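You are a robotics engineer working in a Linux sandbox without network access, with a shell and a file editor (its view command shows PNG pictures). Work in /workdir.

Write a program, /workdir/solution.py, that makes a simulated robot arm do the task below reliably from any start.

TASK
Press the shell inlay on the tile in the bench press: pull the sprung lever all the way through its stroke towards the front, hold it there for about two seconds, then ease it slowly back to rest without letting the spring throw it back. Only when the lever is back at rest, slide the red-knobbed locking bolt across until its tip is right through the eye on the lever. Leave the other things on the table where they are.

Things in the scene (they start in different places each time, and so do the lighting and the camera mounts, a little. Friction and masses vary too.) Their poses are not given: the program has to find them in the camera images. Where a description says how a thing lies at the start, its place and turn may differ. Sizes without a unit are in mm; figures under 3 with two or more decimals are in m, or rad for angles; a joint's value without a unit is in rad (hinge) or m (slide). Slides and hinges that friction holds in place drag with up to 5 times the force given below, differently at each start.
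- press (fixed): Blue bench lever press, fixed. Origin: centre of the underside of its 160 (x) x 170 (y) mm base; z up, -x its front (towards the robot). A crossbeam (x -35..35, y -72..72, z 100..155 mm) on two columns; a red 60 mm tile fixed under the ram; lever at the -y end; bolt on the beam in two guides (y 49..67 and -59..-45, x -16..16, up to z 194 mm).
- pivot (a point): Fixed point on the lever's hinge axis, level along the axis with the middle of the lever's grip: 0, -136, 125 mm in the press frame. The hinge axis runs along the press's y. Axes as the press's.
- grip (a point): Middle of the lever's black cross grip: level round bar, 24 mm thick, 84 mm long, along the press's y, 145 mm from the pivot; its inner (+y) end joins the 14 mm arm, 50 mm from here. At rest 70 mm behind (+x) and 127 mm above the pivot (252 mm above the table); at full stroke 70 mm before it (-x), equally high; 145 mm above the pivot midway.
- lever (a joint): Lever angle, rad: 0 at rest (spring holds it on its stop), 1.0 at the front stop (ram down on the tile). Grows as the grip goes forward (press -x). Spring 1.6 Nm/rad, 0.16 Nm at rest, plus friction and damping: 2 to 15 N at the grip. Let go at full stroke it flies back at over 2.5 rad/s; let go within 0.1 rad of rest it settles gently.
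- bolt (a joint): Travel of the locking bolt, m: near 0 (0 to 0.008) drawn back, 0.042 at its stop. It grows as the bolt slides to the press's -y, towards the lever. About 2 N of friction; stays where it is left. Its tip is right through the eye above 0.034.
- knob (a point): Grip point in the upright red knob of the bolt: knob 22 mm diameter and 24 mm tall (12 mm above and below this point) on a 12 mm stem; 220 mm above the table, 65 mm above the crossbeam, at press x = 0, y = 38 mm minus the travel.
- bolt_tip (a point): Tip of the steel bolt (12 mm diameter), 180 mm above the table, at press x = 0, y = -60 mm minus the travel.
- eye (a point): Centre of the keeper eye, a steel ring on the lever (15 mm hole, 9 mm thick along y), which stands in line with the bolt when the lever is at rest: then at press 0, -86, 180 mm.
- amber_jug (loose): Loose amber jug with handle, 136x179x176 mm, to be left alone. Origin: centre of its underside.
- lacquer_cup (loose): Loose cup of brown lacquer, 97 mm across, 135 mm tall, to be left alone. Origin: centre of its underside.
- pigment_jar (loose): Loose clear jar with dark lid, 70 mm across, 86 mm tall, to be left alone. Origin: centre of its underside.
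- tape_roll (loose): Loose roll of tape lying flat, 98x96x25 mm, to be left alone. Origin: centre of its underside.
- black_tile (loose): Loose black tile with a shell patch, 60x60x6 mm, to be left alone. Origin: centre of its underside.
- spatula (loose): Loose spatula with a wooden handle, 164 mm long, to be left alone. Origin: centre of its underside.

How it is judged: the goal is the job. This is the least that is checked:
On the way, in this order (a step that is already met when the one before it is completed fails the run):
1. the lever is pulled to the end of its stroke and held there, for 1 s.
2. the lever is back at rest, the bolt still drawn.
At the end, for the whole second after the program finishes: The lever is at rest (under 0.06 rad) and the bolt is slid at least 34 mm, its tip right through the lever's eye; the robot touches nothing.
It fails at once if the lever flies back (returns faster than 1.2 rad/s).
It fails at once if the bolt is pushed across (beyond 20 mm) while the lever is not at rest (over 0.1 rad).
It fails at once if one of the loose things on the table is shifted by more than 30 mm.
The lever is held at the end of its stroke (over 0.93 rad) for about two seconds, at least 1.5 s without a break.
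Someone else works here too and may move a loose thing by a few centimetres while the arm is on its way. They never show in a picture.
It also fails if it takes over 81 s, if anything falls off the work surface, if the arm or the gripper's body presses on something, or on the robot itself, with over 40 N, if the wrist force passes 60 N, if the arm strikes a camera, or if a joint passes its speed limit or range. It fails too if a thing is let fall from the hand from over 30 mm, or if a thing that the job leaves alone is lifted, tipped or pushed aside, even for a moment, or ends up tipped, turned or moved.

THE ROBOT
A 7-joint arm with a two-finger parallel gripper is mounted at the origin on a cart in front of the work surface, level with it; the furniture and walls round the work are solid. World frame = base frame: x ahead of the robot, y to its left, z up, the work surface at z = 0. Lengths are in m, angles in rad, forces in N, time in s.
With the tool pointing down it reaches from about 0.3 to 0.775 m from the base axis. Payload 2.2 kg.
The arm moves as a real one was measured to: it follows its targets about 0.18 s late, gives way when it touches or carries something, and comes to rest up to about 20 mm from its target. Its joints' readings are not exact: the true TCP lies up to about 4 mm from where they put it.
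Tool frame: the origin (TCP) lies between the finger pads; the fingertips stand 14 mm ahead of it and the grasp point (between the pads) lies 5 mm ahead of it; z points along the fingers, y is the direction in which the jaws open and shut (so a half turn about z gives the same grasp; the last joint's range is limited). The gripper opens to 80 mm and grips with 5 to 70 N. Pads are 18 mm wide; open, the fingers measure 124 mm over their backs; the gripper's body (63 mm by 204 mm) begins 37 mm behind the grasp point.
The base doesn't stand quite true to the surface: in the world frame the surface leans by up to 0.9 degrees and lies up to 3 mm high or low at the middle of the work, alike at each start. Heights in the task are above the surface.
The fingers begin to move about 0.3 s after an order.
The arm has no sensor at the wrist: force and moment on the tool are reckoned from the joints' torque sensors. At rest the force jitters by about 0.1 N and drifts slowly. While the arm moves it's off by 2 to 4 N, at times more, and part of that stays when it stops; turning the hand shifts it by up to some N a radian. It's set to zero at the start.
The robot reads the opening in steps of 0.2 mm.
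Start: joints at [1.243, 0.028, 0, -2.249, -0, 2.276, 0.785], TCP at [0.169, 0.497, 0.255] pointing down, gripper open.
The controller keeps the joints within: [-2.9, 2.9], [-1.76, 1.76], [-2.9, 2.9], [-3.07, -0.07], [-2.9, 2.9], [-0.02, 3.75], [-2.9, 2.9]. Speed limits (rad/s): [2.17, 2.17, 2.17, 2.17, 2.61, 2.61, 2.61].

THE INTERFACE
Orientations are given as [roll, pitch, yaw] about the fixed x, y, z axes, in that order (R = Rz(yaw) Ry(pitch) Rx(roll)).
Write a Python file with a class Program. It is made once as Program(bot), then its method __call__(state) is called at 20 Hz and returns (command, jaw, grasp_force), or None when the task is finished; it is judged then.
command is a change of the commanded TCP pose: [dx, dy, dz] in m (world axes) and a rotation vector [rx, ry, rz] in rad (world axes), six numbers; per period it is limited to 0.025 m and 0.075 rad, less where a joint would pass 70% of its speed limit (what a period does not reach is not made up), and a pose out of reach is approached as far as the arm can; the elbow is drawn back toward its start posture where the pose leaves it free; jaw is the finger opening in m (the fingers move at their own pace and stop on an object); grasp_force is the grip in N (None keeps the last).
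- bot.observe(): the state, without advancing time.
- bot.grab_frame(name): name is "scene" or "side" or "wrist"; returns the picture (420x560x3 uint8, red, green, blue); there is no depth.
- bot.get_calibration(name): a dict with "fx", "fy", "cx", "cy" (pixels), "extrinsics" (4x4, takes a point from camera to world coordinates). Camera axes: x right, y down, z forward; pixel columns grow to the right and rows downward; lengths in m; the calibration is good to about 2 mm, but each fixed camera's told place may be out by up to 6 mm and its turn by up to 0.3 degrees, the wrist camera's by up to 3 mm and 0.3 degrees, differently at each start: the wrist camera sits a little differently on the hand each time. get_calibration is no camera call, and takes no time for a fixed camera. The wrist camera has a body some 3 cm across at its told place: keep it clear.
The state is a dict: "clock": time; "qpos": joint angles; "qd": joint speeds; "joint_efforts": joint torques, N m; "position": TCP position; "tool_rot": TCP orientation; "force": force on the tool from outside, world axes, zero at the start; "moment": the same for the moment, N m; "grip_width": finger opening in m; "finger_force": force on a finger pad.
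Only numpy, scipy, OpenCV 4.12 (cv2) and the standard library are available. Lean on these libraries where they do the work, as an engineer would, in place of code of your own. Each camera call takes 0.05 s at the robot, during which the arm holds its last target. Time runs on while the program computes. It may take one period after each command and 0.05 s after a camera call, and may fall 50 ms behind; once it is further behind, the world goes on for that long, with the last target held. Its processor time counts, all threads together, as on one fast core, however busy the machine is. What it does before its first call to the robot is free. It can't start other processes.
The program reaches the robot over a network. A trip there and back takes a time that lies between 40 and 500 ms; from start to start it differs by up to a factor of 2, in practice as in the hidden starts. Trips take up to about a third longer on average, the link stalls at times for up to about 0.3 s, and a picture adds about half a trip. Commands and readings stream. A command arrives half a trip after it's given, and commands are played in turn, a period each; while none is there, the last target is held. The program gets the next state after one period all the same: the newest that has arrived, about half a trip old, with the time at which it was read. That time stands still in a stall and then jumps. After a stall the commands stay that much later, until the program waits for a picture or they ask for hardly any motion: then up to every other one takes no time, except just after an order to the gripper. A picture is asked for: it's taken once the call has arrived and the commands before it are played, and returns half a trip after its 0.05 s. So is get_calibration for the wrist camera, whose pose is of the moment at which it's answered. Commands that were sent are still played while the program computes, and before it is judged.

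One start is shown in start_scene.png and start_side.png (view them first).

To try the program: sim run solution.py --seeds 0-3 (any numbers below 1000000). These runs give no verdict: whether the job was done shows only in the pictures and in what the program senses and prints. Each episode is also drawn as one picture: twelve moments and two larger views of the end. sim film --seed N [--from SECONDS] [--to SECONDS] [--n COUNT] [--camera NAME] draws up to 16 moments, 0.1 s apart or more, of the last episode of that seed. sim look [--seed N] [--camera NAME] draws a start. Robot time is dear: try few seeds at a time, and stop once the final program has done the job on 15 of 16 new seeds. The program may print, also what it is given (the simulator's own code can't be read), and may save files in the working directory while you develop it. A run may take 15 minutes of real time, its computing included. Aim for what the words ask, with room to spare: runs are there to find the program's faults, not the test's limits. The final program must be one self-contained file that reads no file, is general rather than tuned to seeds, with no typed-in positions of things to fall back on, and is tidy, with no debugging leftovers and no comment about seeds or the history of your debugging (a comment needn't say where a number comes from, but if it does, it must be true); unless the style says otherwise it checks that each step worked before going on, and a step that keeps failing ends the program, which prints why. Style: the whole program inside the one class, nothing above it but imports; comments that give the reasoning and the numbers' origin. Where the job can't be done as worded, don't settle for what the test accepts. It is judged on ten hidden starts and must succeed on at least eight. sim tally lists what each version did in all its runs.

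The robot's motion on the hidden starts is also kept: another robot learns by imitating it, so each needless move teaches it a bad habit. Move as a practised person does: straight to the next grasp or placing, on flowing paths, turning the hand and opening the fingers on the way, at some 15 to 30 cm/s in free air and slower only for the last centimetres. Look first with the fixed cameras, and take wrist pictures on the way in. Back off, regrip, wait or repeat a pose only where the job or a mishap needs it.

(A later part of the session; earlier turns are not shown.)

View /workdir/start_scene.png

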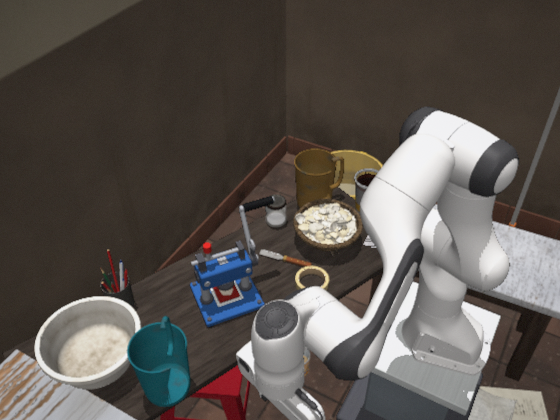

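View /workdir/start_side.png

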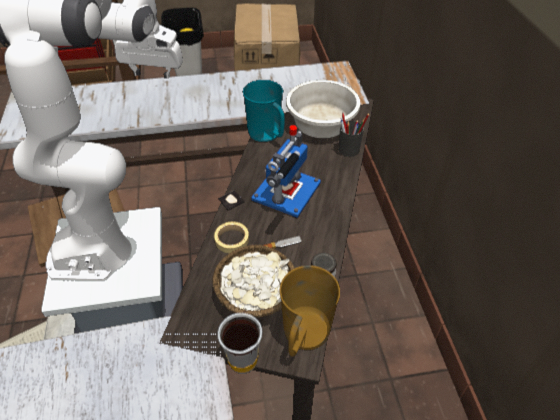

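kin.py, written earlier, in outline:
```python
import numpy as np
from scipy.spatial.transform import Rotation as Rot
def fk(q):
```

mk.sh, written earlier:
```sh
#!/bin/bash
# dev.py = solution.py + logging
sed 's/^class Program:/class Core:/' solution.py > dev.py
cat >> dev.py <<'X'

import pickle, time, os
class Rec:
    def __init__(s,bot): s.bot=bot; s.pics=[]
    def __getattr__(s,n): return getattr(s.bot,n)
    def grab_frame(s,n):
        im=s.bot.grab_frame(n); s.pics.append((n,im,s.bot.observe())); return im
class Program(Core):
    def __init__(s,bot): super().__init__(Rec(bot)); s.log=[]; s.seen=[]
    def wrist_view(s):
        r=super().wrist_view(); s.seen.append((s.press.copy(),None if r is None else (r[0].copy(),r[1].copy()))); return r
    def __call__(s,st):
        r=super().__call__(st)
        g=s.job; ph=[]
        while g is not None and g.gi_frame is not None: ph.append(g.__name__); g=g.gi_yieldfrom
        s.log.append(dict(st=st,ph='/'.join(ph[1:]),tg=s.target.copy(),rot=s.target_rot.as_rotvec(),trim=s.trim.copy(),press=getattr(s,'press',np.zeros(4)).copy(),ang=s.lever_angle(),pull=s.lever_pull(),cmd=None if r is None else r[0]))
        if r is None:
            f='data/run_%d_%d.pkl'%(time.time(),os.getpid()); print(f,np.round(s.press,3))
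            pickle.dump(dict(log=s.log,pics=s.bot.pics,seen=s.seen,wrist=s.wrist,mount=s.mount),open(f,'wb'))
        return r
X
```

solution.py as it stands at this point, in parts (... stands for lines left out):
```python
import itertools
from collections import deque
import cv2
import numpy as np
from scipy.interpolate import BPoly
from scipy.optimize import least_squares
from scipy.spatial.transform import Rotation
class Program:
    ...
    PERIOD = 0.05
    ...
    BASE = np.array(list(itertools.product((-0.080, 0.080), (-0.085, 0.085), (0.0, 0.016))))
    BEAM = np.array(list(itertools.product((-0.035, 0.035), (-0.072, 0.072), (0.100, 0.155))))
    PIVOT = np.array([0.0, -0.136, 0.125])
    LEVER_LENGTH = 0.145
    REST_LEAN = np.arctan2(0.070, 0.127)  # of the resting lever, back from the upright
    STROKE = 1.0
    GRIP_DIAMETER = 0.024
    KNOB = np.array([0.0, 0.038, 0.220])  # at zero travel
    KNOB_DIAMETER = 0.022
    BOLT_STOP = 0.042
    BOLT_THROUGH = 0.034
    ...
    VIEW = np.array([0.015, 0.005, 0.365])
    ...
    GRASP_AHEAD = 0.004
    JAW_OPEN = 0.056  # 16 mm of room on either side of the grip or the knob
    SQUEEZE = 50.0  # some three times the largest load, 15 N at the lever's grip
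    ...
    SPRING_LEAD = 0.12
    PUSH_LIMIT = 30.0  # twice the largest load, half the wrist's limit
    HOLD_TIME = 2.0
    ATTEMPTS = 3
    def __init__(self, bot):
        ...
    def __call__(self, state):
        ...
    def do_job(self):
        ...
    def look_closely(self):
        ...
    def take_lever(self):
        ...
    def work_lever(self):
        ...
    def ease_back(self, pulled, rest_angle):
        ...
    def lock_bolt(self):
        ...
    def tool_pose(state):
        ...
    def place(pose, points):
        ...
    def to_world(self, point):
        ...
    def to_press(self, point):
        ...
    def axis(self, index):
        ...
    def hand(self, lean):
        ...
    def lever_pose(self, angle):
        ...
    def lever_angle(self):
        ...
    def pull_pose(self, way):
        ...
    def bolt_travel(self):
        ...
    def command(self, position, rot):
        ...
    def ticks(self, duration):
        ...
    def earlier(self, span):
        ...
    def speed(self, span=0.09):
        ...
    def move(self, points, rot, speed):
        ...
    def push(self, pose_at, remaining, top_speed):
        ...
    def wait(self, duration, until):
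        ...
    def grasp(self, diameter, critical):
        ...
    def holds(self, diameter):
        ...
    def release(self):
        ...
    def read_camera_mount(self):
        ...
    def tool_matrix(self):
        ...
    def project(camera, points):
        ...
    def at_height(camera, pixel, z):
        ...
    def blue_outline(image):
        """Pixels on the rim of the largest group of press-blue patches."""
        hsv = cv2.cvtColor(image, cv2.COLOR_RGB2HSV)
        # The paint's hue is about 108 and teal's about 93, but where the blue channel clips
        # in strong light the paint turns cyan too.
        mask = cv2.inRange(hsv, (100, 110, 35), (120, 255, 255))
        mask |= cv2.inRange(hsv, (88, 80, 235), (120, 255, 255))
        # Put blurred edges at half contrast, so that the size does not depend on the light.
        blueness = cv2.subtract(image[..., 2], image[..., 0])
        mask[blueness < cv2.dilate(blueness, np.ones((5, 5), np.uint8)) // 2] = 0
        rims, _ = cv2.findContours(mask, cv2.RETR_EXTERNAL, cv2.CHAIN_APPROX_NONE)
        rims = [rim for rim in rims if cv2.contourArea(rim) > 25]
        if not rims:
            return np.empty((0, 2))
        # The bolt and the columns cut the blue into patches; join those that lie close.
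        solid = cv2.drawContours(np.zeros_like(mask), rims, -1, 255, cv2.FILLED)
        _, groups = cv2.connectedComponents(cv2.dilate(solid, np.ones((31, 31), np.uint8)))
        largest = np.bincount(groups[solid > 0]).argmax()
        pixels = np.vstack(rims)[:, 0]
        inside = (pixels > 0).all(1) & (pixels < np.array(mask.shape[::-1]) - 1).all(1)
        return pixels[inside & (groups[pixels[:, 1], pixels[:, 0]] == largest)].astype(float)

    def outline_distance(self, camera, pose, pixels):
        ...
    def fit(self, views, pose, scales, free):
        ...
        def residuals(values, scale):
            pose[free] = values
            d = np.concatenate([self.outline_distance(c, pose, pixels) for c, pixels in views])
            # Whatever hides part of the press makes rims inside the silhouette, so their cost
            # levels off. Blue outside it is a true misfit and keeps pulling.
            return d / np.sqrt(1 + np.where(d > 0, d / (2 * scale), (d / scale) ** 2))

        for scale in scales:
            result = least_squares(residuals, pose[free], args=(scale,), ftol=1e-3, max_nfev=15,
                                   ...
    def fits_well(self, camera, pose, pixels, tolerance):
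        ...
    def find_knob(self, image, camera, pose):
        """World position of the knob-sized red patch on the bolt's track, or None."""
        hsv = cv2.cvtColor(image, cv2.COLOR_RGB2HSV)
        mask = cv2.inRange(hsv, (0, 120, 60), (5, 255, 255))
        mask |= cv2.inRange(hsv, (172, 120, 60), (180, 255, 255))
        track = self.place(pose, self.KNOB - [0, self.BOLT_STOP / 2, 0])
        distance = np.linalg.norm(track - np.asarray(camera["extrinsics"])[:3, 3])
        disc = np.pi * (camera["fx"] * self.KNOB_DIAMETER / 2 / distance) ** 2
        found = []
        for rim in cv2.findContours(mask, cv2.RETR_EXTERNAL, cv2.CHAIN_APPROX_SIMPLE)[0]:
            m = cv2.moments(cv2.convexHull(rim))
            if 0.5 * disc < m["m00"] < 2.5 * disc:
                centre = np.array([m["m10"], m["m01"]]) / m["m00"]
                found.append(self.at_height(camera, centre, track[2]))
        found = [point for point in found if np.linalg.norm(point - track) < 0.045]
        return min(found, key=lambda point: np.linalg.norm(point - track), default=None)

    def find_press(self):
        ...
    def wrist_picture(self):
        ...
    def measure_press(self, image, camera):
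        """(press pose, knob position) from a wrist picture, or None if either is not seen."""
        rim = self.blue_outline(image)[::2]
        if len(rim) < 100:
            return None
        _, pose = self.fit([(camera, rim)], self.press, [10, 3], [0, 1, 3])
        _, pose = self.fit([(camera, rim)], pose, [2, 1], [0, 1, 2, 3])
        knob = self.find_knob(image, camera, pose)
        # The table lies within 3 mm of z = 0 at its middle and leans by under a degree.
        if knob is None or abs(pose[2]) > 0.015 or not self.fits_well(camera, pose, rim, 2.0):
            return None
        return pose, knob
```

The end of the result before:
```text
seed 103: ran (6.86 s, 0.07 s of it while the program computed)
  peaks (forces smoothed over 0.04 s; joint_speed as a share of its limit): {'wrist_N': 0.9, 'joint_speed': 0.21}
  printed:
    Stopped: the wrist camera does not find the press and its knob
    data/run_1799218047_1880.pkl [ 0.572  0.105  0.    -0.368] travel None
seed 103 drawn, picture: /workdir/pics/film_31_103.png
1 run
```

```bash
cd /workdir; cat > off2.py <<'E'
import pickle,glob,sys,time,cv2,numpy as np
from solution import Program
np.set_printoptions(precision=4,suppress=True,linewidth=170)
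D=pickle.load(open('data/run_1799218047_1880.pkl','rb'))
P=Program(None);im=[p[1] for p in D['pics'] if p[0]=='wrist'][0];P.press,c,_=D['seen'][0]
rim=P.blue_outline(im);print(P.press)
o=cv2.resize(im,None,fx=2,fy=2,interpolation=cv2.INTER_CUBIC)
for u,v in rim: cv2.circle(o,(int(u*2),int(v*2)),1,(255,0,255),-1)
rim=rim[::2]
_,a=P.fit([(c,rim)],P.press,[10,3],[0,1,3]);_,b=P.fit([(c,rim)],a,[2,1],[0,1,2,3])
for p,col in((P.press,(0,255,0)),(b,(255,255,0))):
    d=P.outline_distance(c,p,rim);print(p,np.mean(abs(d)<2),np.mean(d>4),P.find_knob(im,c,p))
    for box in (P.BASE,P.BEAM): cv2.polylines(o,[cv2.convexHull((P.project(c,P.place(p,box))*2).astype(np.int32))],True,col)
print(a)
cv2.imwrite('a.png',o[...,::-1])
E
python3 off2.py
```

View /workdir/a.png

```text
[ 0.5721  0.1051  0.     -0.3679]
[ 0.5721  0.1051  0.     -0.3679] 0.035555555555555556 0.2311111111111111 None
[ 0.588   0.0896  0.009  -0.3916] 0.37037037037037035 0.005925925925925926 None
[ 0.5884  0.0892  0.     -0.3997]
```

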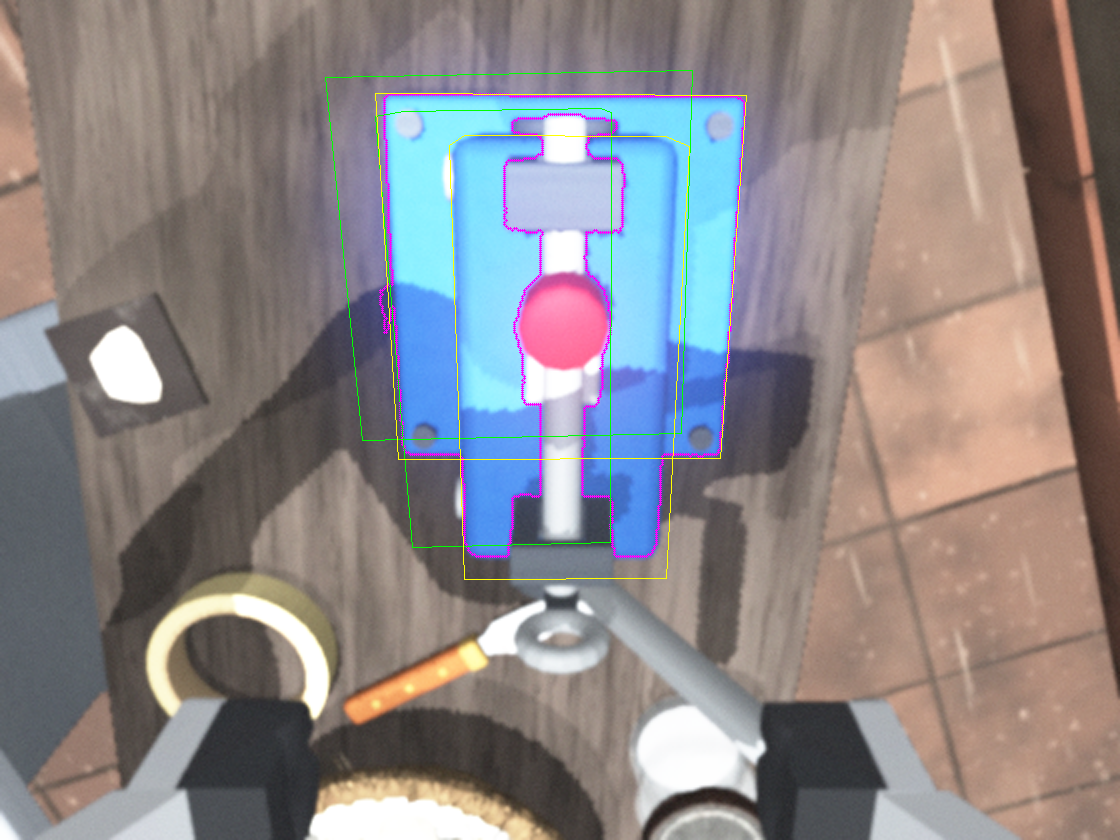

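```bash
cd /workdir; python3 - <<'E'
s=open('solution.py').read()
def rep(a,b):
    global s
    assert s.count(a)==1,a
    s=s.replace(a,b)
rep('''        mask = cv2.inRange(hsv, (0, 120, 60), (5, 255, 255))
        mask |= cv2.inRange(hsv, (172, 120, 60), (180, 255, 255))
''','''        # In strong light the glow of the blue round it turns the knob pink.
        mask = cv2.inRange(hsv, (0, 120, 50), (5, 255, 255))
        mask |= cv2.inRange(hsv, (155, 70, 50), (180, 255, 255))
''')
rep('''        # in strong light the paint turns cyan too.
        mask = cv2.inRange(hsv, (100, 110, 35), (120, 255, 255))
        mask |= cv2.inRange(hsv, (88, 80, 235), (120, 255, 255))
''','''        # in strong light the paint turns cyan too. Its glow on the table is nearer to violet.
        mask = cv2.inRange(hsv, (100, 110, 35), (114, 255, 255))
        mask |= cv2.inRange(hsv, (88, 60, 235), (112, 255, 255))
''')
rep('''            # Whatever hides part of the press makes rims inside the silhouette, so their cost
            # levels off. Blue outside it is a true misfit and keeps pulling.
            return d / np.sqrt(1 + np.where(d > 0, d / (2 * scale), (d / scale) ** 2))
''','''            # Whatever hides part of the press makes rims inside the silhouette, so their cost
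            # levels off. Blue outside it is a misfit and keeps pulling, except in the fine
            # stages, where all that is left outside is glow.
            pulls = (d > 0) & (scale > 2)
            return d / np.sqrt(1 + np.where(pulls, d / (2 * scale), (d / scale) ** 2))
''')
rep('''self.press, [10, 3], [0, 1, 3])''','''self.press, [10, 3, 2], [0, 1, 3])''')
open('solution.py','w').write(s)
E
cat > off3.py <<'E'
import pickle,glob,time,cv2,numpy as np
from solution import Program
np.set_printoptions(precision=1,suppress=True,linewidth=200,floatmode='fixed')
def aug(im,g,bl):
    f=im.astype(np.float32)*g
    if bl: f=f+bl*cv2.GaussianBlur(np.clip(f-200,0,None),(0,0),25)
    return np.clip(f,0,255).astype(np.uint8)
A=[(1,0),(.55,0),(1.25,0),(1.2,.7)]
class B:
    def __init__(s,d): s.d=d
    def grab_frame(s,n): return s.d[n][0]
    def get_calibration(s,n): return s.d[n][1]
for f in sorted(glob.glob('data/run*')):
    D=pickle.load(open(f,'rb'))
    if len(D['seen'][0])<3: continue
    P=Program(None);im=[p[1] for p in D['pics'] if p[0]=='wrist'][0];P.press,c,old=D['seen'][0]
    o=[];ref=None
    for g,bl in A:
        t=time.time();r=P.measure_press(aug(im,g,bl),c);t=time.time()-t
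        if r is None: o.append('FAIL');continue
        if ref is None:
            ref=r;d=P.outline_distance(c,r[0],P.blue_outline(im));o.append('z %.1f (old %s) in %.2f t %.3f'%(r[0][2]*1e3,'-' if old is None else '%.1f'%(old[0][2]*1e3),np.mean(abs(d)<2),t))
        else: o.append(str((r[0]-ref[0])*[1e3,1e3,1e3,57.3])+str((r[1]-ref[1])[:2]*1e3))
    print(f[-8:-4],*o)
for f in sorted(glob.glob('data/cap*')):
    d=pickle.load(open(f,'rb'));o=[]
    for g,bl in A:
        P=Program(B({n:(aug(d[n][0],g,bl),d[n][1]) for n in('scene','side')}))
        try: P.find_press();o.append(P.press[[0,1,3]]*[1e3,1e3,57.3])
        except RuntimeError: o.append('FAIL')
    print(*o)
E
python3 off3.py
cat > k2.py <<'E'
from kin import *
from solution import Program
import itertools
for name,fn in [('old',lambda P:np.clip(2*(np.linalg.norm(P.to_world(P.PIVOT)[:2])-.52),0,.3)),('new',lambda P:np.clip(3*(np.linalg.norm(P.to_world(P.PIVOT+[.07,0,0])[:2])-.55),0,.5))]:
  print(name)
  for x,y,yaw in [(.66,.29,-.22),(.66,.05,-.22),(.66,.29,-1.05),(.66,.05,-.6),(.61,.15,-.3),(.57,.15,-.6),(.48,.25,-.25),(.48,.15,-.7),(.52,.03,-1.05),(.48,.03,-.3)]:
    P=Program(None);P.press=np.array([x,y,0,yaw]);P.hand_offset=fn(P);q=Q0;Q=[]
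    for a in np.linspace(0,1,11):
        p,R=P.lever_pose(a);p=p+R.apply([0,0,.005]);q,e=ik(q,p,R.as_matrix(),30 if a==0 else 4);Q.append(q)
    Q=np.array(Q);print('  ',x,y,yaw,'off %.2f q4 %.2f..%.2f margin %.2f speed %.2f'%(P.hand_offset,Q[0,3],Q[-1,3],np.minimum(Q-LO,HI-Q).min(),(abs(np.diff(Q,axis=0))/.1*.68/[2.17,2.17,2.17,2.17,2.61,2.61,2.61]).max()))
E
python3 k2.py
```

```text
1442 z 2.5 (old 3.2) in 0.45 t 0.031 [0.0 0.0 0.0 0.0][0.0 0.0] [ 0.0 -0.0  0.1  0.0][0.0 0.1] [0.1 0.0 1.1 0.0][0.2 0.4]
1493 z 2.7 (old 3.1) in 0.48 t 0.029 [-0.0 -0.1 -0.0  0.0][-0.0 -0.0] [0.1 0.0 0.4 0.0][0.1 0.1] [0.2 0.1 0.5 0.1][0.0 0.0]
1492 z 1.6 (old 2.4) in 0.44 t 0.026 [ 0.0  0.0  0.1 -0.0][0.0 0.0] [ 0.1  0.0  0.4 -0.0][0.2 0.1] [0.1 0.1 1.1 0.0][0.4 0.2]
1494 z -0.4 (old 0.3) in 0.44 t 0.029 [-0.0 -0.1 -0.3 -0.1][-0.0 -0.0] [0.1 0.0 0.3 0.0][0.1 0.0] [ 0.2  0.1  1.5 -0.0][0.2 0.2]
1495 z 1.4 (old 1.8) in 0.43 t 0.029 [-0.0  0.0 -0.1  0.0][-0.0 -0.0] [ 0.1  0.0  0.4 -0.0][0.1 0.1] [ 0.3 -0.0  1.4  0.0][0.3 0.4]
1623 z 3.6 (old 4.4) in 0.44 t 0.025 [-0.0  0.0 -0.0 -0.0][-0.0 -0.0] [0.1 0.1 0.5 0.1][0.2 0.2] [0.3 0.1 1.2 0.0][0.4 0.3]
1622 z 1.7 (old 2.7) in 0.44 t 0.027 [-0.0 -0.0  0.1 -0.0][0.0 0.0] [ 0.0  0.0  0.3 -0.0][0.0 0.1] [0.1 0.1 1.1 0.0][0.1 0.2]
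1624 z 0.1 (old 1.3) in 0.44 t 0.020 [-0.0  0.0  0.1 -0.0][0.0 0.1] [0.0 0.1 0.2 0.0][0.2 0.2] [0.1 0.1 0.9 0.0][0.2 0.2]
1678 z 3.7 (old 4.4) in 0.42 t 0.024 [-0.0  0.0 -0.1 -0.0][-0.0 -0.0] [-0.1  0.1  0.3  0.0][0.1 0.2] [ 0.1  0.3  1.1 -0.0][0.0 0.4]
1880 z 3.5 (old -) in 0.44 t 0.026 [-0.5 -1.0 -2.0 -0.2][-0.2 -0.5] [0.0 0.0 0.3 0.0][0.1 0.2] FAIL
[526.0 247.1 -19.6] [525.9 247.1 -19.6] [525.4 247.3 -19.6] [525.2 247.8 -18.5]
[568.8 136.6 -54.2] [568.7 137.0 -54.3] [568.9 136.3 -54.3] [569.3 135.6 -54.2]
[599.9 212.5 -41.5] [600.1 212.8 -41.0] [599.8 212.6 -41.2] [600.1 212.5 -41.2]
[615.6  47.3 -27.9] [615.4  46.8 -27.4] [616.3  48.2 -26.1] [616.1  47.8 -26.2]
[604.0 286.5 -48.5] [602.8 288.2 -48.3] [603.9 286.5 -48.5] [604.0 285.8 -48.3]
[565.0 105.1 -48.1] [564.9 105.0 -48.1] [565.3 104.7 -48.2] [565.4 105.0 -47.8]
[627.0 200.6 -49.9] [627.0 200.5 -49.8] [626.9 200.6 -49.9] [627.1 200.5 -49.8]
[502.4 255.1 -21.1] [503.9 251.7 -27.3] [501.9 255.5 -21.4] [502.1 255.8 -21.0]
[488.8 196.7 -31.6] [488.4 196.6 -31.6] [488.5 196.5 -31.7] [488.6 196.6 -31.4]
[563.3 186.3 -20.5] [562.9 185.8 -20.3] [563.4 186.5 -20.4] [563.6 186.5 -20.4]
old
   0.66 0.29 -0.22 off 0.26 q4 -1.06..-2.31 margin 0.76 speed 0.98
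   0.66 0.05 -0.22 off 0.23 q4 -1.02..-2.51 margin 0.40 speed 1.92
   0.66 0.29 -1.05 off 0.13 q4 -1.86..-2.00 margin 1.04 speed 0.33
   0.66 0.05 -0.6 off 0.13 q4 -1.34..-2.49 margin 0.58 speed 0.81
   0.61 0.15 -0.3 off 0.10 q4 -1.35..-2.58 margin 0.49 speed 0.95
   0.57 0.15 -0.6 off 0.00 q4 -1.75..-2.69 margin 0.38 speed 0.50
   0.48 0.25 -0.25 off 0.00 q4 -1.84..-2.85 margin 0.22 speed 0.49
   0.48 0.15 -0.7 off 0.00 q4 -2.19..-2.91 margin 0.16 speed 0.38
   0.52 0.03 -1.05 off 0.00 q4 -2.22..-2.82 margin 0.25 speed 0.39
   0.48 0.03 -0.3 off 0.00 q4 -1.81..-2.96 margin 0.11 speed 0.45
new
   0.66 0.29 -0.22 off 0.49 q4 -1.41..-2.31 margin 0.76 speed 1.02
   0.66 0.05 -0.22 off 0.47 q4 -1.42..-2.61 margin 0.00 speed 1.46
   0.66 0.29 -1.05 off 0.15 q4 -1.86..-1.99 margin 1.04 speed 0.33
   0.66 0.05 -0.6 off 0.30 q4 -1.54..-2.49 margin 0.58 speed 0.83
   0.61 0.15 -0.3 off 0.26 q4 -1.55..-2.55 margin 0.52 speed 1.03
   0.57 0.15 -0.6 off 0.00 q4 -1.76..-2.69 margin 0.38 speed 0.50
   0.48 0.25 -0.25 off 0.00 q4 -1.84..-2.85 margin 0.22 speed 0.49
   0.48 0.15 -0.7 off 0.00 q4 -2.19..-2.91 margin 0.16 speed 0.38
   0.52 0.03 -1.05 off 0.00 q4 -2.22..-2.82 margin 0.25 speed 0.39
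   0.48 0.03 -0.3 off 0.00 q4 -1.81..-2.96 margin 0.11 speed 0.45
```

```bash
cd /workdir; ./mk.sh; sim run dev.py --seeds 101 | grep -v drawn; python3 summ.py 1; python3 - <<'E'
import pickle,glob,numpy as np
from scipy.spatial.transform import Rotation as Rot
np.set_printoptions(precision=2,suppress=True,linewidth=190,floatmode='fixed')
D=pickle.load(open(sorted(glob.glob('data/run*'))[-1],'rb'))
for l in D['log'][70:340:4]:
    st=l['st'];print('%5.2f %-20s'%(st['clock'],l['ph'][:20]),st['qpos'],st['qd'],'%.2f'%l['ang'],st['force'].round(0),np.degrees((Rot.from_euler('xyz',st['tool_rot'])*Rot.from_rotvec(l['rot']).inv()).magnitude()).round(1))
E
cat >> off3.py <<'E'
E
python3 - <<'E'
exec(open('/workdir/off3.py').read().split("for f in sorted")[0])
D=pickle.load(open('data/run_1799218047_1880.pkl','rb'))
P=Program(None);im=aug([p[1] for p in D['pics'] if p[0]=='wrist'][0],1.2,.7);P.press,c,_=D['seen'][0]
rim=P.blue_outline(im)[::2];_,a=P.fit([(c,rim)],P.press,[10,3,2],[0,1,3]);_,b=P.fit([(c,rim)],a,[2,1],[0,1,2,3])
print(b*1e3,P.fits_well(c,b,rim,2),P.find_knob(im,c,b),im[160,282],cv2.cvtColor(im,cv2.COLOR_RGB2HSV)[160,282],im[80,350])
E
```

```text
seed 101: ran (22.12 s, 0.07 s of it while the program computed)
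  peaks (forces smoothed over 0.04 s; joint_speed as a share of its limit): {'wrist_N': 33.63, 'joint_speed': 0.71}
  printed:
    Done: inlay pressed, lever at rest, bolt through the eye.
    data/run_1799218149_1980.pkl [ 0.619  0.217  0.003 -0.14 ] travel 0.03720296494071387
1 run
run_1799218149_1980.pkl press [619.0 217.0   3.0] -0.14 coarse err [-1.2 12.9 -3.2] 0.3deg pics 4 maxgap 0.28
   lever e [-1.5  3.7 -1.3] a0 -0.001 max 1.019 end -0.001 stop 1.89s >.93 2.48s back 0.51 rad/s w 23.4-23.4 grasp 1.05s
   knob [  0.0  39.7 220.0] e [-2.1 -0.3 -2.0] slid 40.0 seen 38.9 travel 37.2 F 12 w 21.3 grasp 1.35s push 1.75s
 4.28 take_lever/move      [ 0.52  0.38 -0.20 -1.49  0.08  1.87 -0.32] [-0.02  0.00  0.02  0.03 -0.00 -0.05 -0.00] 0.46 [-2.00  0.00  1.00] 5.5
 4.47 take_lever/move      [ 0.50  0.39 -0.20 -1.47  0.08  1.84 -0.34] [-0.23  0.08  0.05  0.16 -0.00 -0.26 -0.19] 0.45 [-2.00  3.00  1.00] 9.0
 4.67 take_lever/move      [ 0.43  0.42 -0.19 -1.42  0.09  1.77 -0.40] [-0.46  0.29  0.02  0.35  0.14 -0.42 -0.42] 0.38 [-2.00  3.00  0.00] 10.0
 4.87 take_lever/move      [ 0.34  0.49 -0.19 -1.34  0.12  1.69 -0.48] [-0.48  0.43  0.04  0.46  0.12 -0.44 -0.40] 0.27 [-3.00  2.00  0.00] 8.8
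 5.08 take_lever/move      [ 0.25  0.58 -0.17 -1.25  0.13  1.61 -0.55] [-0.35  0.41  0.08  0.33  0.04 -0.26 -0.24] 0.16 [-2.00  1.00  2.00] 6.0
 5.27 take_lever/move      [ 0.20  0.65 -0.16 -1.22  0.14  1.58 -0.58] [-0.16  0.25  0.09  0.07  0.00 -0.04 -0.08] 0.06 [-1.00 -1.00  3.00] 3.6
 5.47 take_lever/grasp     [ 0.18  0.68 -0.14 -1.21  0.14  1.58 -0.59] [-0.04  0.10  0.08  0.00  0.00  0.00 -0.00] 0.01 [-1.00 -2.00  3.00] 1.9
 5.67 take_lever/grasp     [ 0.17  0.69 -0.12 -1.21  0.14  1.58 -0.59] [-0.04 -0.00  0.07  0.00  0.00 -0.00 -0.00] -0.00 [-1.00 -2.00  2.00] 1.1
 5.86 take_lever/grasp     [ 0.16  0.69 -0.11 -1.21  0.14  1.58 -0.59] [-0.05 -0.00  0.06  0.00 -0.00  0.00 -0.00] 0.00 [-2.00 -2.00  2.00] 0.9
 6.07 take_lever/grasp     [ 0.15  0.69 -0.10 -1.21  0.14  1.58 -0.59] [-0.04  0.00  0.06 -0.00 -0.00 -0.00 -0.00] 0.00 [-2.00 -2.00  2.00] 0.9
 6.27 take_lever/grasp     [ 0.15  0.69 -0.09 -1.21  0.13  1.58 -0.59] [-0.04 -0.00  0.05 -0.00 -0.02  0.00 -0.00] 0.00 [-2.00 -2.00  2.00] 0.9
 6.47 work_lever/push      [ 0.14  0.69 -0.08 -1.21  0.13  1.58 -0.59] [-0.04 -0.00  0.05  0.00 -0.03 -0.00  0.00] -0.00 [ 1.00 -1.00  1.00] 0.8
 6.67 work_lever/push      [ 0.13  0.69 -0.07 -1.21  0.12  1.58 -0.59] [-0.03 -0.00  0.04  0.00 -0.02 -0.00 -0.00] -0.00 [ 0.00 -1.00  1.00] 3.7
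 6.87 work_lever/push      [ 0.13  0.69 -0.06 -1.21  0.12  1.58 -0.59] [-0.01 -0.00  0.03 -0.01 -0.04  0.04  0.00] -0.00 [-2.00 -1.00 -0.00] 10.9
 7.07 work_lever/push      [ 0.13  0.65 -0.05 -1.27  0.11  1.64 -0.59] [ 0.00 -0.46  0.07 -0.74 -0.09  0.61  0.02] 0.01 [-4.00 -1.00  1.00] 16.7
 7.27 work_lever/push      [ 0.14  0.52 -0.04 -1.48  0.08  1.82 -0.58] [ 0.09 -0.77  0.02 -1.21 -0.17  1.06  0.07] 0.11 [-5.00 -0.00 -1.00] 18.7
 7.47 work_lever/push      [ 0.16  0.37 -0.04 -1.73  0.04  2.04 -0.55] [ 0.11 -0.72  0.00 -1.17 -0.22  1.14  0.15] 0.25 [-2.00  1.00 -3.00] 18.6
 7.67 work_lever/push      [ 0.18  0.23 -0.04 -1.95 -0.01  2.28 -0.51] [ 0.10 -0.60  0.01 -1.03 -0.34  1.13  0.30] 0.40 [ 1.00  0.00 -2.00] 17.8
 7.87 work_lever/push      [ 0.20  0.13 -0.04 -2.14 -0.10  2.49 -0.43] [ 0.07 -0.47  0.00 -0.91 -0.59  1.11  0.55] 0.54 [ 5.00  2.00 -0.00] 15.8
 8.07 work_lever/push      [ 0.20  0.05 -0.04 -2.31 -0.27  2.71 -0.28] [-0.03 -0.33  0.00 -0.74 -1.11  0.99  1.01] 0.68 [ 6.00 -1.00 -0.00] 10.5
 8.27 work_lever/push      [ 0.18  0.00 -0.04 -2.42 -0.52  2.88 -0.05] [-0.18 -0.13  0.03 -0.38 -1.28  0.63  1.14] 0.82 [ 9.00 -0.00 -2.00] 5.6
 8.47 work_lever/push      [ 0.14 -0.01 -0.02 -2.46 -0.73  2.96  0.14] [-0.19 -0.02  0.09 -0.07 -0.74  0.20  0.66] 0.89 [12.00  1.00 -2.00] 3.8
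 8.66 work_lever/push      [ 0.10 -0.01 -0.01 -2.47 -0.86  2.98  0.26] [-0.17 -0.01  0.10 -0.02 -0.76  0.11  0.69] 0.92 [12.00 -0.00 -2.00] 4.0
 8.84 work_lever/push      [ 0.07 -0.01  0.01 -2.47 -1.01  3.00  0.39] [-0.17 -0.01  0.09  0.00 -0.84  0.10  0.78] 0.95 [13.00  0.00 -2.00] 2.9
 8.84 work_lever/push      [ 0.07 -0.01  0.01 -2.47 -1.01  3.00  0.39] [-0.17 -0.01  0.09  0.00 -0.84  0.10  0.78] 0.95 [13.00  0.00 -2.00] 2.9
 9.28 work_lever/push      [ 0.03 -0.02  0.04 -2.47 -1.26  3.02  0.63] [-0.01 -0.00  0.01  0.00 -0.03  0.00  0.03] 1.00 [24.00  3.00 -7.00] 0.9
 9.47 work_lever/push      [ 0.03 -0.02  0.04 -2.47 -1.27  3.02  0.64] [-0.02  0.00  0.01  0.01 -0.13  0.00  0.13] 1.01 [27.00  3.00 -7.00] 0.9
 9.67 work_lever/wait      [ 0.02 -0.02  0.04 -2.46 -1.30  3.02  0.67] [-0.01  0.00  0.01  0.01 -0.13 -0.00  0.13] 1.01 [29.00  3.00 -7.00] 0.8
 9.87 work_lever/wait      [ 0.02 -0.02  0.04 -2.46 -1.33  3.02  0.70] [-0.01  0.00  0.01  0.01 -0.13 -0.00  0.13] 1.01 [32.00  2.00 -6.00] 0.8
10.07 work_lever/wait      [ 0.02 -0.01  0.04 -2.46 -1.35  3.02  0.72] [-0.01  0.00  0.01  0.01 -0.13  0.00  0.13] 1.02 [34.00  2.00 -6.00] 1.0
10.27 work_lever/ease_back [ 0.02 -0.01  0.05 -2.46 -1.37  3.02  0.74] [-0.00  0.00  0.00  0.00 -0.01  0.00  0.01] 1.02 [35.00  2.00 -6.00] 1.1
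10.47 work_lever/ease_back [ 0.02 -0.01  0.05 -2.46 -1.37  3.02  0.74] [ 0.00 -0.00 -0.00 -0.00 -0.00 -0.00 -0.00] 1.02 [34.00  2.00 -5.00] 1.1
10.67 work_lever/ease_back [ 0.02 -0.01  0.05 -2.46 -1.37  3.02  0.74] [ 0.00  0.00 -0.00  0.00  0.00  0.00  0.00] 1.02 [32.00  2.00 -6.00] 1.1
10.87 work_lever/ease_back [ 0.02 -0.01  0.05 -2.46 -1.36  3.02  0.74] [ 0.00  0.00  0.00 -0.00  0.06  0.00 -0.01] 1.02 [28.00  2.00 -6.00] 2.3
11.06 work_lever/ease_back [ 0.02 -0.01  0.05 -2.46 -1.33  3.02  0.71] [-0.00 -0.00  0.01 -0.02  0.30  0.00 -0.28] 1.01 [15.00  2.00 -4.00] 6.6
11.28 work_lever/ease_back [ 0.03 -0.01  0.05 -2.47 -1.08  3.02  0.47] [ 0.13  0.00 -0.02 -0.07  1.77 -0.08 -1.66] 0.97 [ 9.00  1.00 -6.00] 9.3
11.47 work_lever/ease_back [ 0.08 -0.01  0.03 -2.47 -0.72  2.97  0.14] [ 0.31  0.01 -0.11  0.07  1.72 -0.34 -1.55] 0.90 [ 15.00   2.00 -10.00] 10.9
11.67 work_lever/ease_back [ 0.13 -0.00  0.01 -2.43 -0.45  2.89 -0.11] [ 0.18  0.10 -0.05  0.32  1.14 -0.57 -1.01] 0.83 [ 13.00   3.00 -10.00] 12.5
11.88 work_lever/ease_back [ 0.15  0.03  0.01 -2.35 -0.26  2.76 -0.27] [ 0.04  0.19 -0.00  0.48  0.67 -0.69 -0.61] 0.73 [11.00  3.00 -9.00] 13.2
12.07 work_lever/ease_back [ 0.15  0.07  0.01 -2.25 -0.16  2.62 -0.37] [-0.00  0.27 -0.01  0.57  0.43 -0.75 -0.40] 0.64 [ 8.00  4.00 -7.00] 13.8
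12.27 work_lever/ease_back [ 0.15  0.13  0.00 -2.12 -0.09  2.46 -0.43] [-0.00  0.33 -0.04  0.64  0.28 -0.77 -0.26] 0.54 [ 8.00  2.00 -7.00] 13.8
12.47 work_lever/ease_back [ 0.15  0.21 -0.00 -1.99 -0.04  2.31 -0.47] [-0.05  0.39 -0.00  0.69  0.20 -0.76 -0.19] 0.44 [ 7.00  3.00 -6.00] 13.3
12.68 work_lever/ease_back [ 0.14  0.29 -0.00 -1.84 -0.01  2.15 -0.51] [-0.06  0.43 -0.00  0.71  0.14 -0.73 -0.12] 0.34 [ 4.00  2.00 -3.00] 12.2
12.87 work_lever/ease_back [ 0.13  0.37 -0.00 -1.71  0.01  2.02 -0.53] [-0.05  0.44  0.00  0.71  0.10 -0.69 -0.08] 0.25 [ 3.00  4.00 -0.00] 11.1
13.06 work_lever/ease_back [ 0.12  0.46 -0.00 -1.57  0.03  1.89 -0.54] [-0.04  0.43  0.00  0.69  0.08 -0.62 -0.05] 0.17 [ 1.00  4.00 -2.00] 9.6
13.27 work_lever/ease_back [ 0.11  0.55 -0.00 -1.44  0.04  1.77 -0.55] [-0.03  0.39  0.00  0.62  0.05 -0.53 -0.03] 0.10 [ 1.00  4.00 -1.00] 6.7
13.47 work_lever/ease_back [ 0.10  0.62 -0.00 -1.32  0.05  1.68 -0.55] [-0.04  0.31  0.02  0.49  0.02 -0.38 -0.01] 0.04 [1.00 3.00 1.00] 3.8
13.67 work_lever/release/w [ 0.10  0.66  0.00 -1.26  0.05  1.63 -0.55] [-0.02  0.11  0.01  0.18  0.00 -0.14  0.00] 0.01 [-1.00  3.00  3.00] 2.4
13.88 work_lever/release/w [ 0.09  0.67  0.00 -1.24  0.05  1.61 -0.55] [-0.01  0.02  0.01  0.03  0.00 -0.02  0.00] 0.00 [-2.00  3.00  2.00] 2.0
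14.07 work_lever/release/w [ 0.09  0.67  0.01 -1.24  0.05  1.61 -0.55] [-0.01  0.01  0.00 -0.00  0.00  0.00 -0.00] -0.00 [-2.00  2.00  1.00] 1.9
14.27 lock_bolt/move       [ 0.09  0.67  0.01 -1.24  0.05  1.61 -0.55] [-0.02 -0.00  0.00  0.00 -0.00 -0.00  0.00] -0.01 [-2.00  2.00  1.00] 1.1
14.47 lock_bolt/move       [ 0.09  0.67  0.01 -1.23  0.05  1.61 -0.55] [ 0.00  0.00  0.01  0.04 -0.00 -0.01  0.00] -0.01 [-3.00  2.00  0.00] 2.7
14.67 lock_bolt/move       [ 0.09  0.67  0.02 -1.21  0.05  1.61 -0.55] [ 0.02 -0.06  0.09  0.09  0.00  0.00 -0.00] 0.00 [-3.00 -1.00 -0.00] 5.0
14.87 lock_bolt/move       [ 0.12  0.64  0.03 -1.22  0.05  1.62 -0.52] [ 0.26 -0.23  0.08 -0.17  0.00  0.27  0.29] 0.08 [-2.00 -1.00  2.00] 6.6
15.07 lock_bolt/move       [ 0.18  0.58  0.05 -1.30  0.05  1.71 -0.45] [ 0.37 -0.30  0.06 -0.53 -0.01  0.57  0.39] 0.19 [-1.00 -1.00  3.00] 6.0
15.28 lock_bolt/move       [ 0.25  0.53  0.06 -1.41  0.04  1.83 -0.37] [ 0.30 -0.20  0.05 -0.55 -0.10  0.62  0.35] 0.30 [-3.00  1.00  2.00] 5.0
15.46 lock_bolt/move       [ 0.30  0.51  0.06 -1.50  0.02  1.95 -0.31] [ 0.21 -0.08  0.01 -0.46 -0.11  0.58  0.25] 0.38 [-3.00  1.00  1.00] 3.8
15.67 lock_bolt/move       [ 0.33  0.50  0.06 -1.58  0.00  2.05 -0.28] [ 0.08  0.00 -0.00 -0.32 -0.07  0.44  0.11] 0.45 [-3.00  1.00  1.00] 2.4
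15.87 lock_bolt/move       [ 0.34  0.50  0.06 -1.63 -0.01  2.12 -0.26] [ 0.00  0.00 -0.00 -0.16 -0.03  0.23  0.02] 0.49 [-4.00  2.00  3.00] 1.6
16.07 lock_bolt/grasp      [ 0.34  0.50  0.06 -1.65 -0.01  2.15 -0.26] [ 0.00 -0.00 -0.01 -0.04 -0.00  0.06 -0.00] 0.49 [-2.00  1.00  2.00] 1.4
16.27 lock_bolt/grasp      [ 0.34  0.50  0.06 -1.65 -0.01  2.15 -0.26] [ 0.02 -0.00 -0.02 -0.00 -0.00  0.00 -0.00] 0.49 [-2.00  1.00  3.00] 1.3
16.47 lock_bolt/grasp      [ 0.34  0.50  0.05 -1.65 -0.01  2.15 -0.26] [ 0.01 -0.01 -0.02 -0.01 -0.00  0.00  0.00] 0.49 [-2.00  1.00  2.00] 1.2
16.67 lock_bolt/grasp      [ 0.34  0.50  0.05 -1.65 -0.01  2.15 -0.26] [ 0.00 -0.01 -0.02 -0.02  0.00  0.01 -0.00] 0.48 [-2.00  2.00  2.00] 1.1
16.87 lock_bolt/grasp      [ 0.35  0.49  0.05 -1.66 -0.01  2.15 -0.26] [ 0.01 -0.01 -0.01 -0.01  0.00  0.01 -0.00] 0.48 [-1.00  2.00  2.00] 0.9
17.07 lock_bolt/grasp      [ 0.35  0.49  0.04 -1.66 -0.01  2.15 -0.26] [ 0.01 -0.00 -0.02 -0.00 -0.00  0.00 -0.00] 0.48 [-1.00  2.00  2.00] 0.8
17.27 lock_bolt/push       [ 0.35  0.49  0.04 -1.67 -0.01  2.15 -0.26] [ 0.04 -0.05 -0.05 -0.08  0.02  0.10  0.02] 0.53 [ 5.00  0.00 -5.00] 0.9
17.47 lock_bolt/push       [ 0.36  0.48  0.04 -1.67 -0.01  2.16 -0.26] [ 0.00  0.00 -0.00  0.00  0.00  0.00 -0.00] 0.52 [-2.00  1.00  1.00] 0.9
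17.67 lock_bolt/push       [ 0.36  0.48  0.04 -1.67 -0.01  2.16 -0.26] [ 0.00 -0.01 -0.00 -0.01  0.00  0.02 -0.00] 0.52 [-3.00  4.00  2.00] 0.9
[ 589.1   89.5    5.4 -393.0] True None [255 181 255] [150  74 255] [142 255 255]
```

```bash
cd /workdir; cat > k2.py <<'E'
from kin import *
from solution import Program
def track(q,p,R,n):
    q=q.copy()
    for i in range(n):
        pp,RR,J=fk(q);e=np.r_[p-pp,Rot.from_matrix(R@RR.T).as_rotvec()]
        Ji=J.T@np.linalg.inv(J@J.T+1e-5*np.eye(6))
        q+=Ji@e+(np.eye(7)-Ji@J)@((Q0-q)*np.array([0,0,1,0,0,0,0]))*.015
    return q
C=[(.619,.217,-.14),(.65,.29,-.1),(.65,.04,-.1),(.6,.04,-.1),(.56,.1,-.1),(.65,.05,-.6),(.61,.15,-.3),(.57,.15,-.6),(.65,.29,-1.08),(.48,.25,-.1),(.48,.15,-.7),(.54,.03,-1.08),(.52,.05,-.1)]
for side,k,r0,mx in [(0,2,.52,.3),(.25,2,.52,.3),(.35,2,.52,.3),(.3,2,.56,.2),(.35,2,.55,.2)]:
  print(side,k,r0,mx);o=[]
  for x,y,yaw in C:
    P=Program(None);P.press=np.array([x,y,0,yaw]);P.hand_offset=np.clip(k*(np.linalg.norm(P.to_world(P.PIVOT)[:2])-r0),0,mx);Q=[]
    for a in np.linspace(0,1,31):
        p,R=P.lever_pose(a);R=R*Rot.from_euler('y',-side);p=p+R.apply([0,0,.005])
        if a==0: q,e=ik(Q0,p,R.as_matrix(),30); zy=R.apply([0,0,-1])@P.axis(1)
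        q=track(q,p,R.as_matrix(),3);Q.append(q)
    Q=np.array(Q);o.append('%.2f/%.2f/%.2f/%.2f'%(Q[0,3],Q[:,5].max(),np.minimum(Q-LO,HI-Q).min(),(abs(np.diff(Q,axis=0))*30*.5/[2.17,2.17,2.17,2.17,2.61,2.61,2.61]).max()))
  print('  wrist toward +y: %.2f'%zy,'  '.join(o))
E
echo "q4 at rest / max q6 / limit margin / speed share at 0.5 rad/s"; python3 k2.py
```

```text
q4 at rest / max q6 / limit margin / speed share at 0.5 rad/s
0 2 0.52 0.3
  wrist toward +y: 0.00 -1.20/3.01/0.59/1.04  -0.97/2.97/0.77/0.92  -0.97/3.38/0.37/5.37  -1.21/3.22/0.45/1.69  -1.38/3.10/0.30/0.46  -1.38/2.79/0.54/0.61  -1.35/2.94/0.48/0.82  -1.75/2.64/0.36/0.39  -1.92/2.20/1.02/0.25  -1.72/2.89/0.19/0.34  -2.20/2.50/0.13/0.27  -2.18/2.39/0.30/0.29  -1.51/3.01/0.23/0.41
0.25 2 0.52 0.3
  wrist toward +y: 0.25 -1.10/2.66/0.63/0.62  -0.74/2.62/0.67/1.14  -1.01/3.02/0.73/1.05  -1.25/2.99/0.56/0.91  -1.39/2.84/0.42/0.58  -1.23/2.45/0.63/0.49  -1.25/2.58/0.55/0.50  -1.62/2.28/0.50/0.31  -1.68/1.85/1.25/0.20  -1.65/2.54/0.31/0.34  -2.08/2.16/0.30/0.26  -2.03/2.07/0.47/0.25  -1.54/2.88/0.30/0.47
0.35 2 0.52 0.3
  wrist toward +y: 0.34 -1.06/2.52/0.66/0.64  -0.58/2.49/0.51/1.72  -1.03/2.88/0.73/0.74  -1.27/2.85/0.57/0.66  -1.39/2.70/0.44/0.48  -1.17/2.31/0.68/0.51  -1.22/2.45/0.59/0.51  -1.57/2.16/0.56/0.31  -1.58/1.71/1.28/0.19  -1.63/2.40/0.35/0.34  -2.03/2.04/0.36/0.25  -1.98/1.96/0.54/0.24  -1.56/2.75/0.33/0.45
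0.3 2 0.56 0.2
  wrist toward +y: 0.30 -0.90/2.57/0.66/0.83  -0.64/1.29/-1.48/1.94  -0.80/2.93/0.71/1.03  -1.12/2.87/0.56/0.65  -1.32/2.73/0.44/0.48  -1.07/2.37/0.68/0.59  -1.10/2.49/0.59/0.59  -1.60/2.22/0.53/0.31  -1.61/1.78/1.29/0.19  -1.64/2.47/0.33/0.34  -2.06/2.10/0.33/0.26  -2.00/2.02/0.50/0.25  -1.55/2.82/0.32/0.47
0.35 2 0.55 0.2
  wrist toward +y: 0.34 -0.93/2.51/0.67/0.78  -0.60/2.49/0.46/1.62  -0.88/2.87/0.72/0.88  -1.17/2.82/0.57/0.60  -1.32/2.67/0.45/0.47  -1.07/2.31/0.70/0.58  -1.12/2.43/0.61/0.57  -1.57/2.16/0.56/0.31  -1.56/1.71/1.26/0.19  -1.63/2.40/0.35/0.34  -2.03/2.04/0.36/0.25  -1.98/1.96/0.54/0.24  -1.56/2.75/0.33/0.45
```

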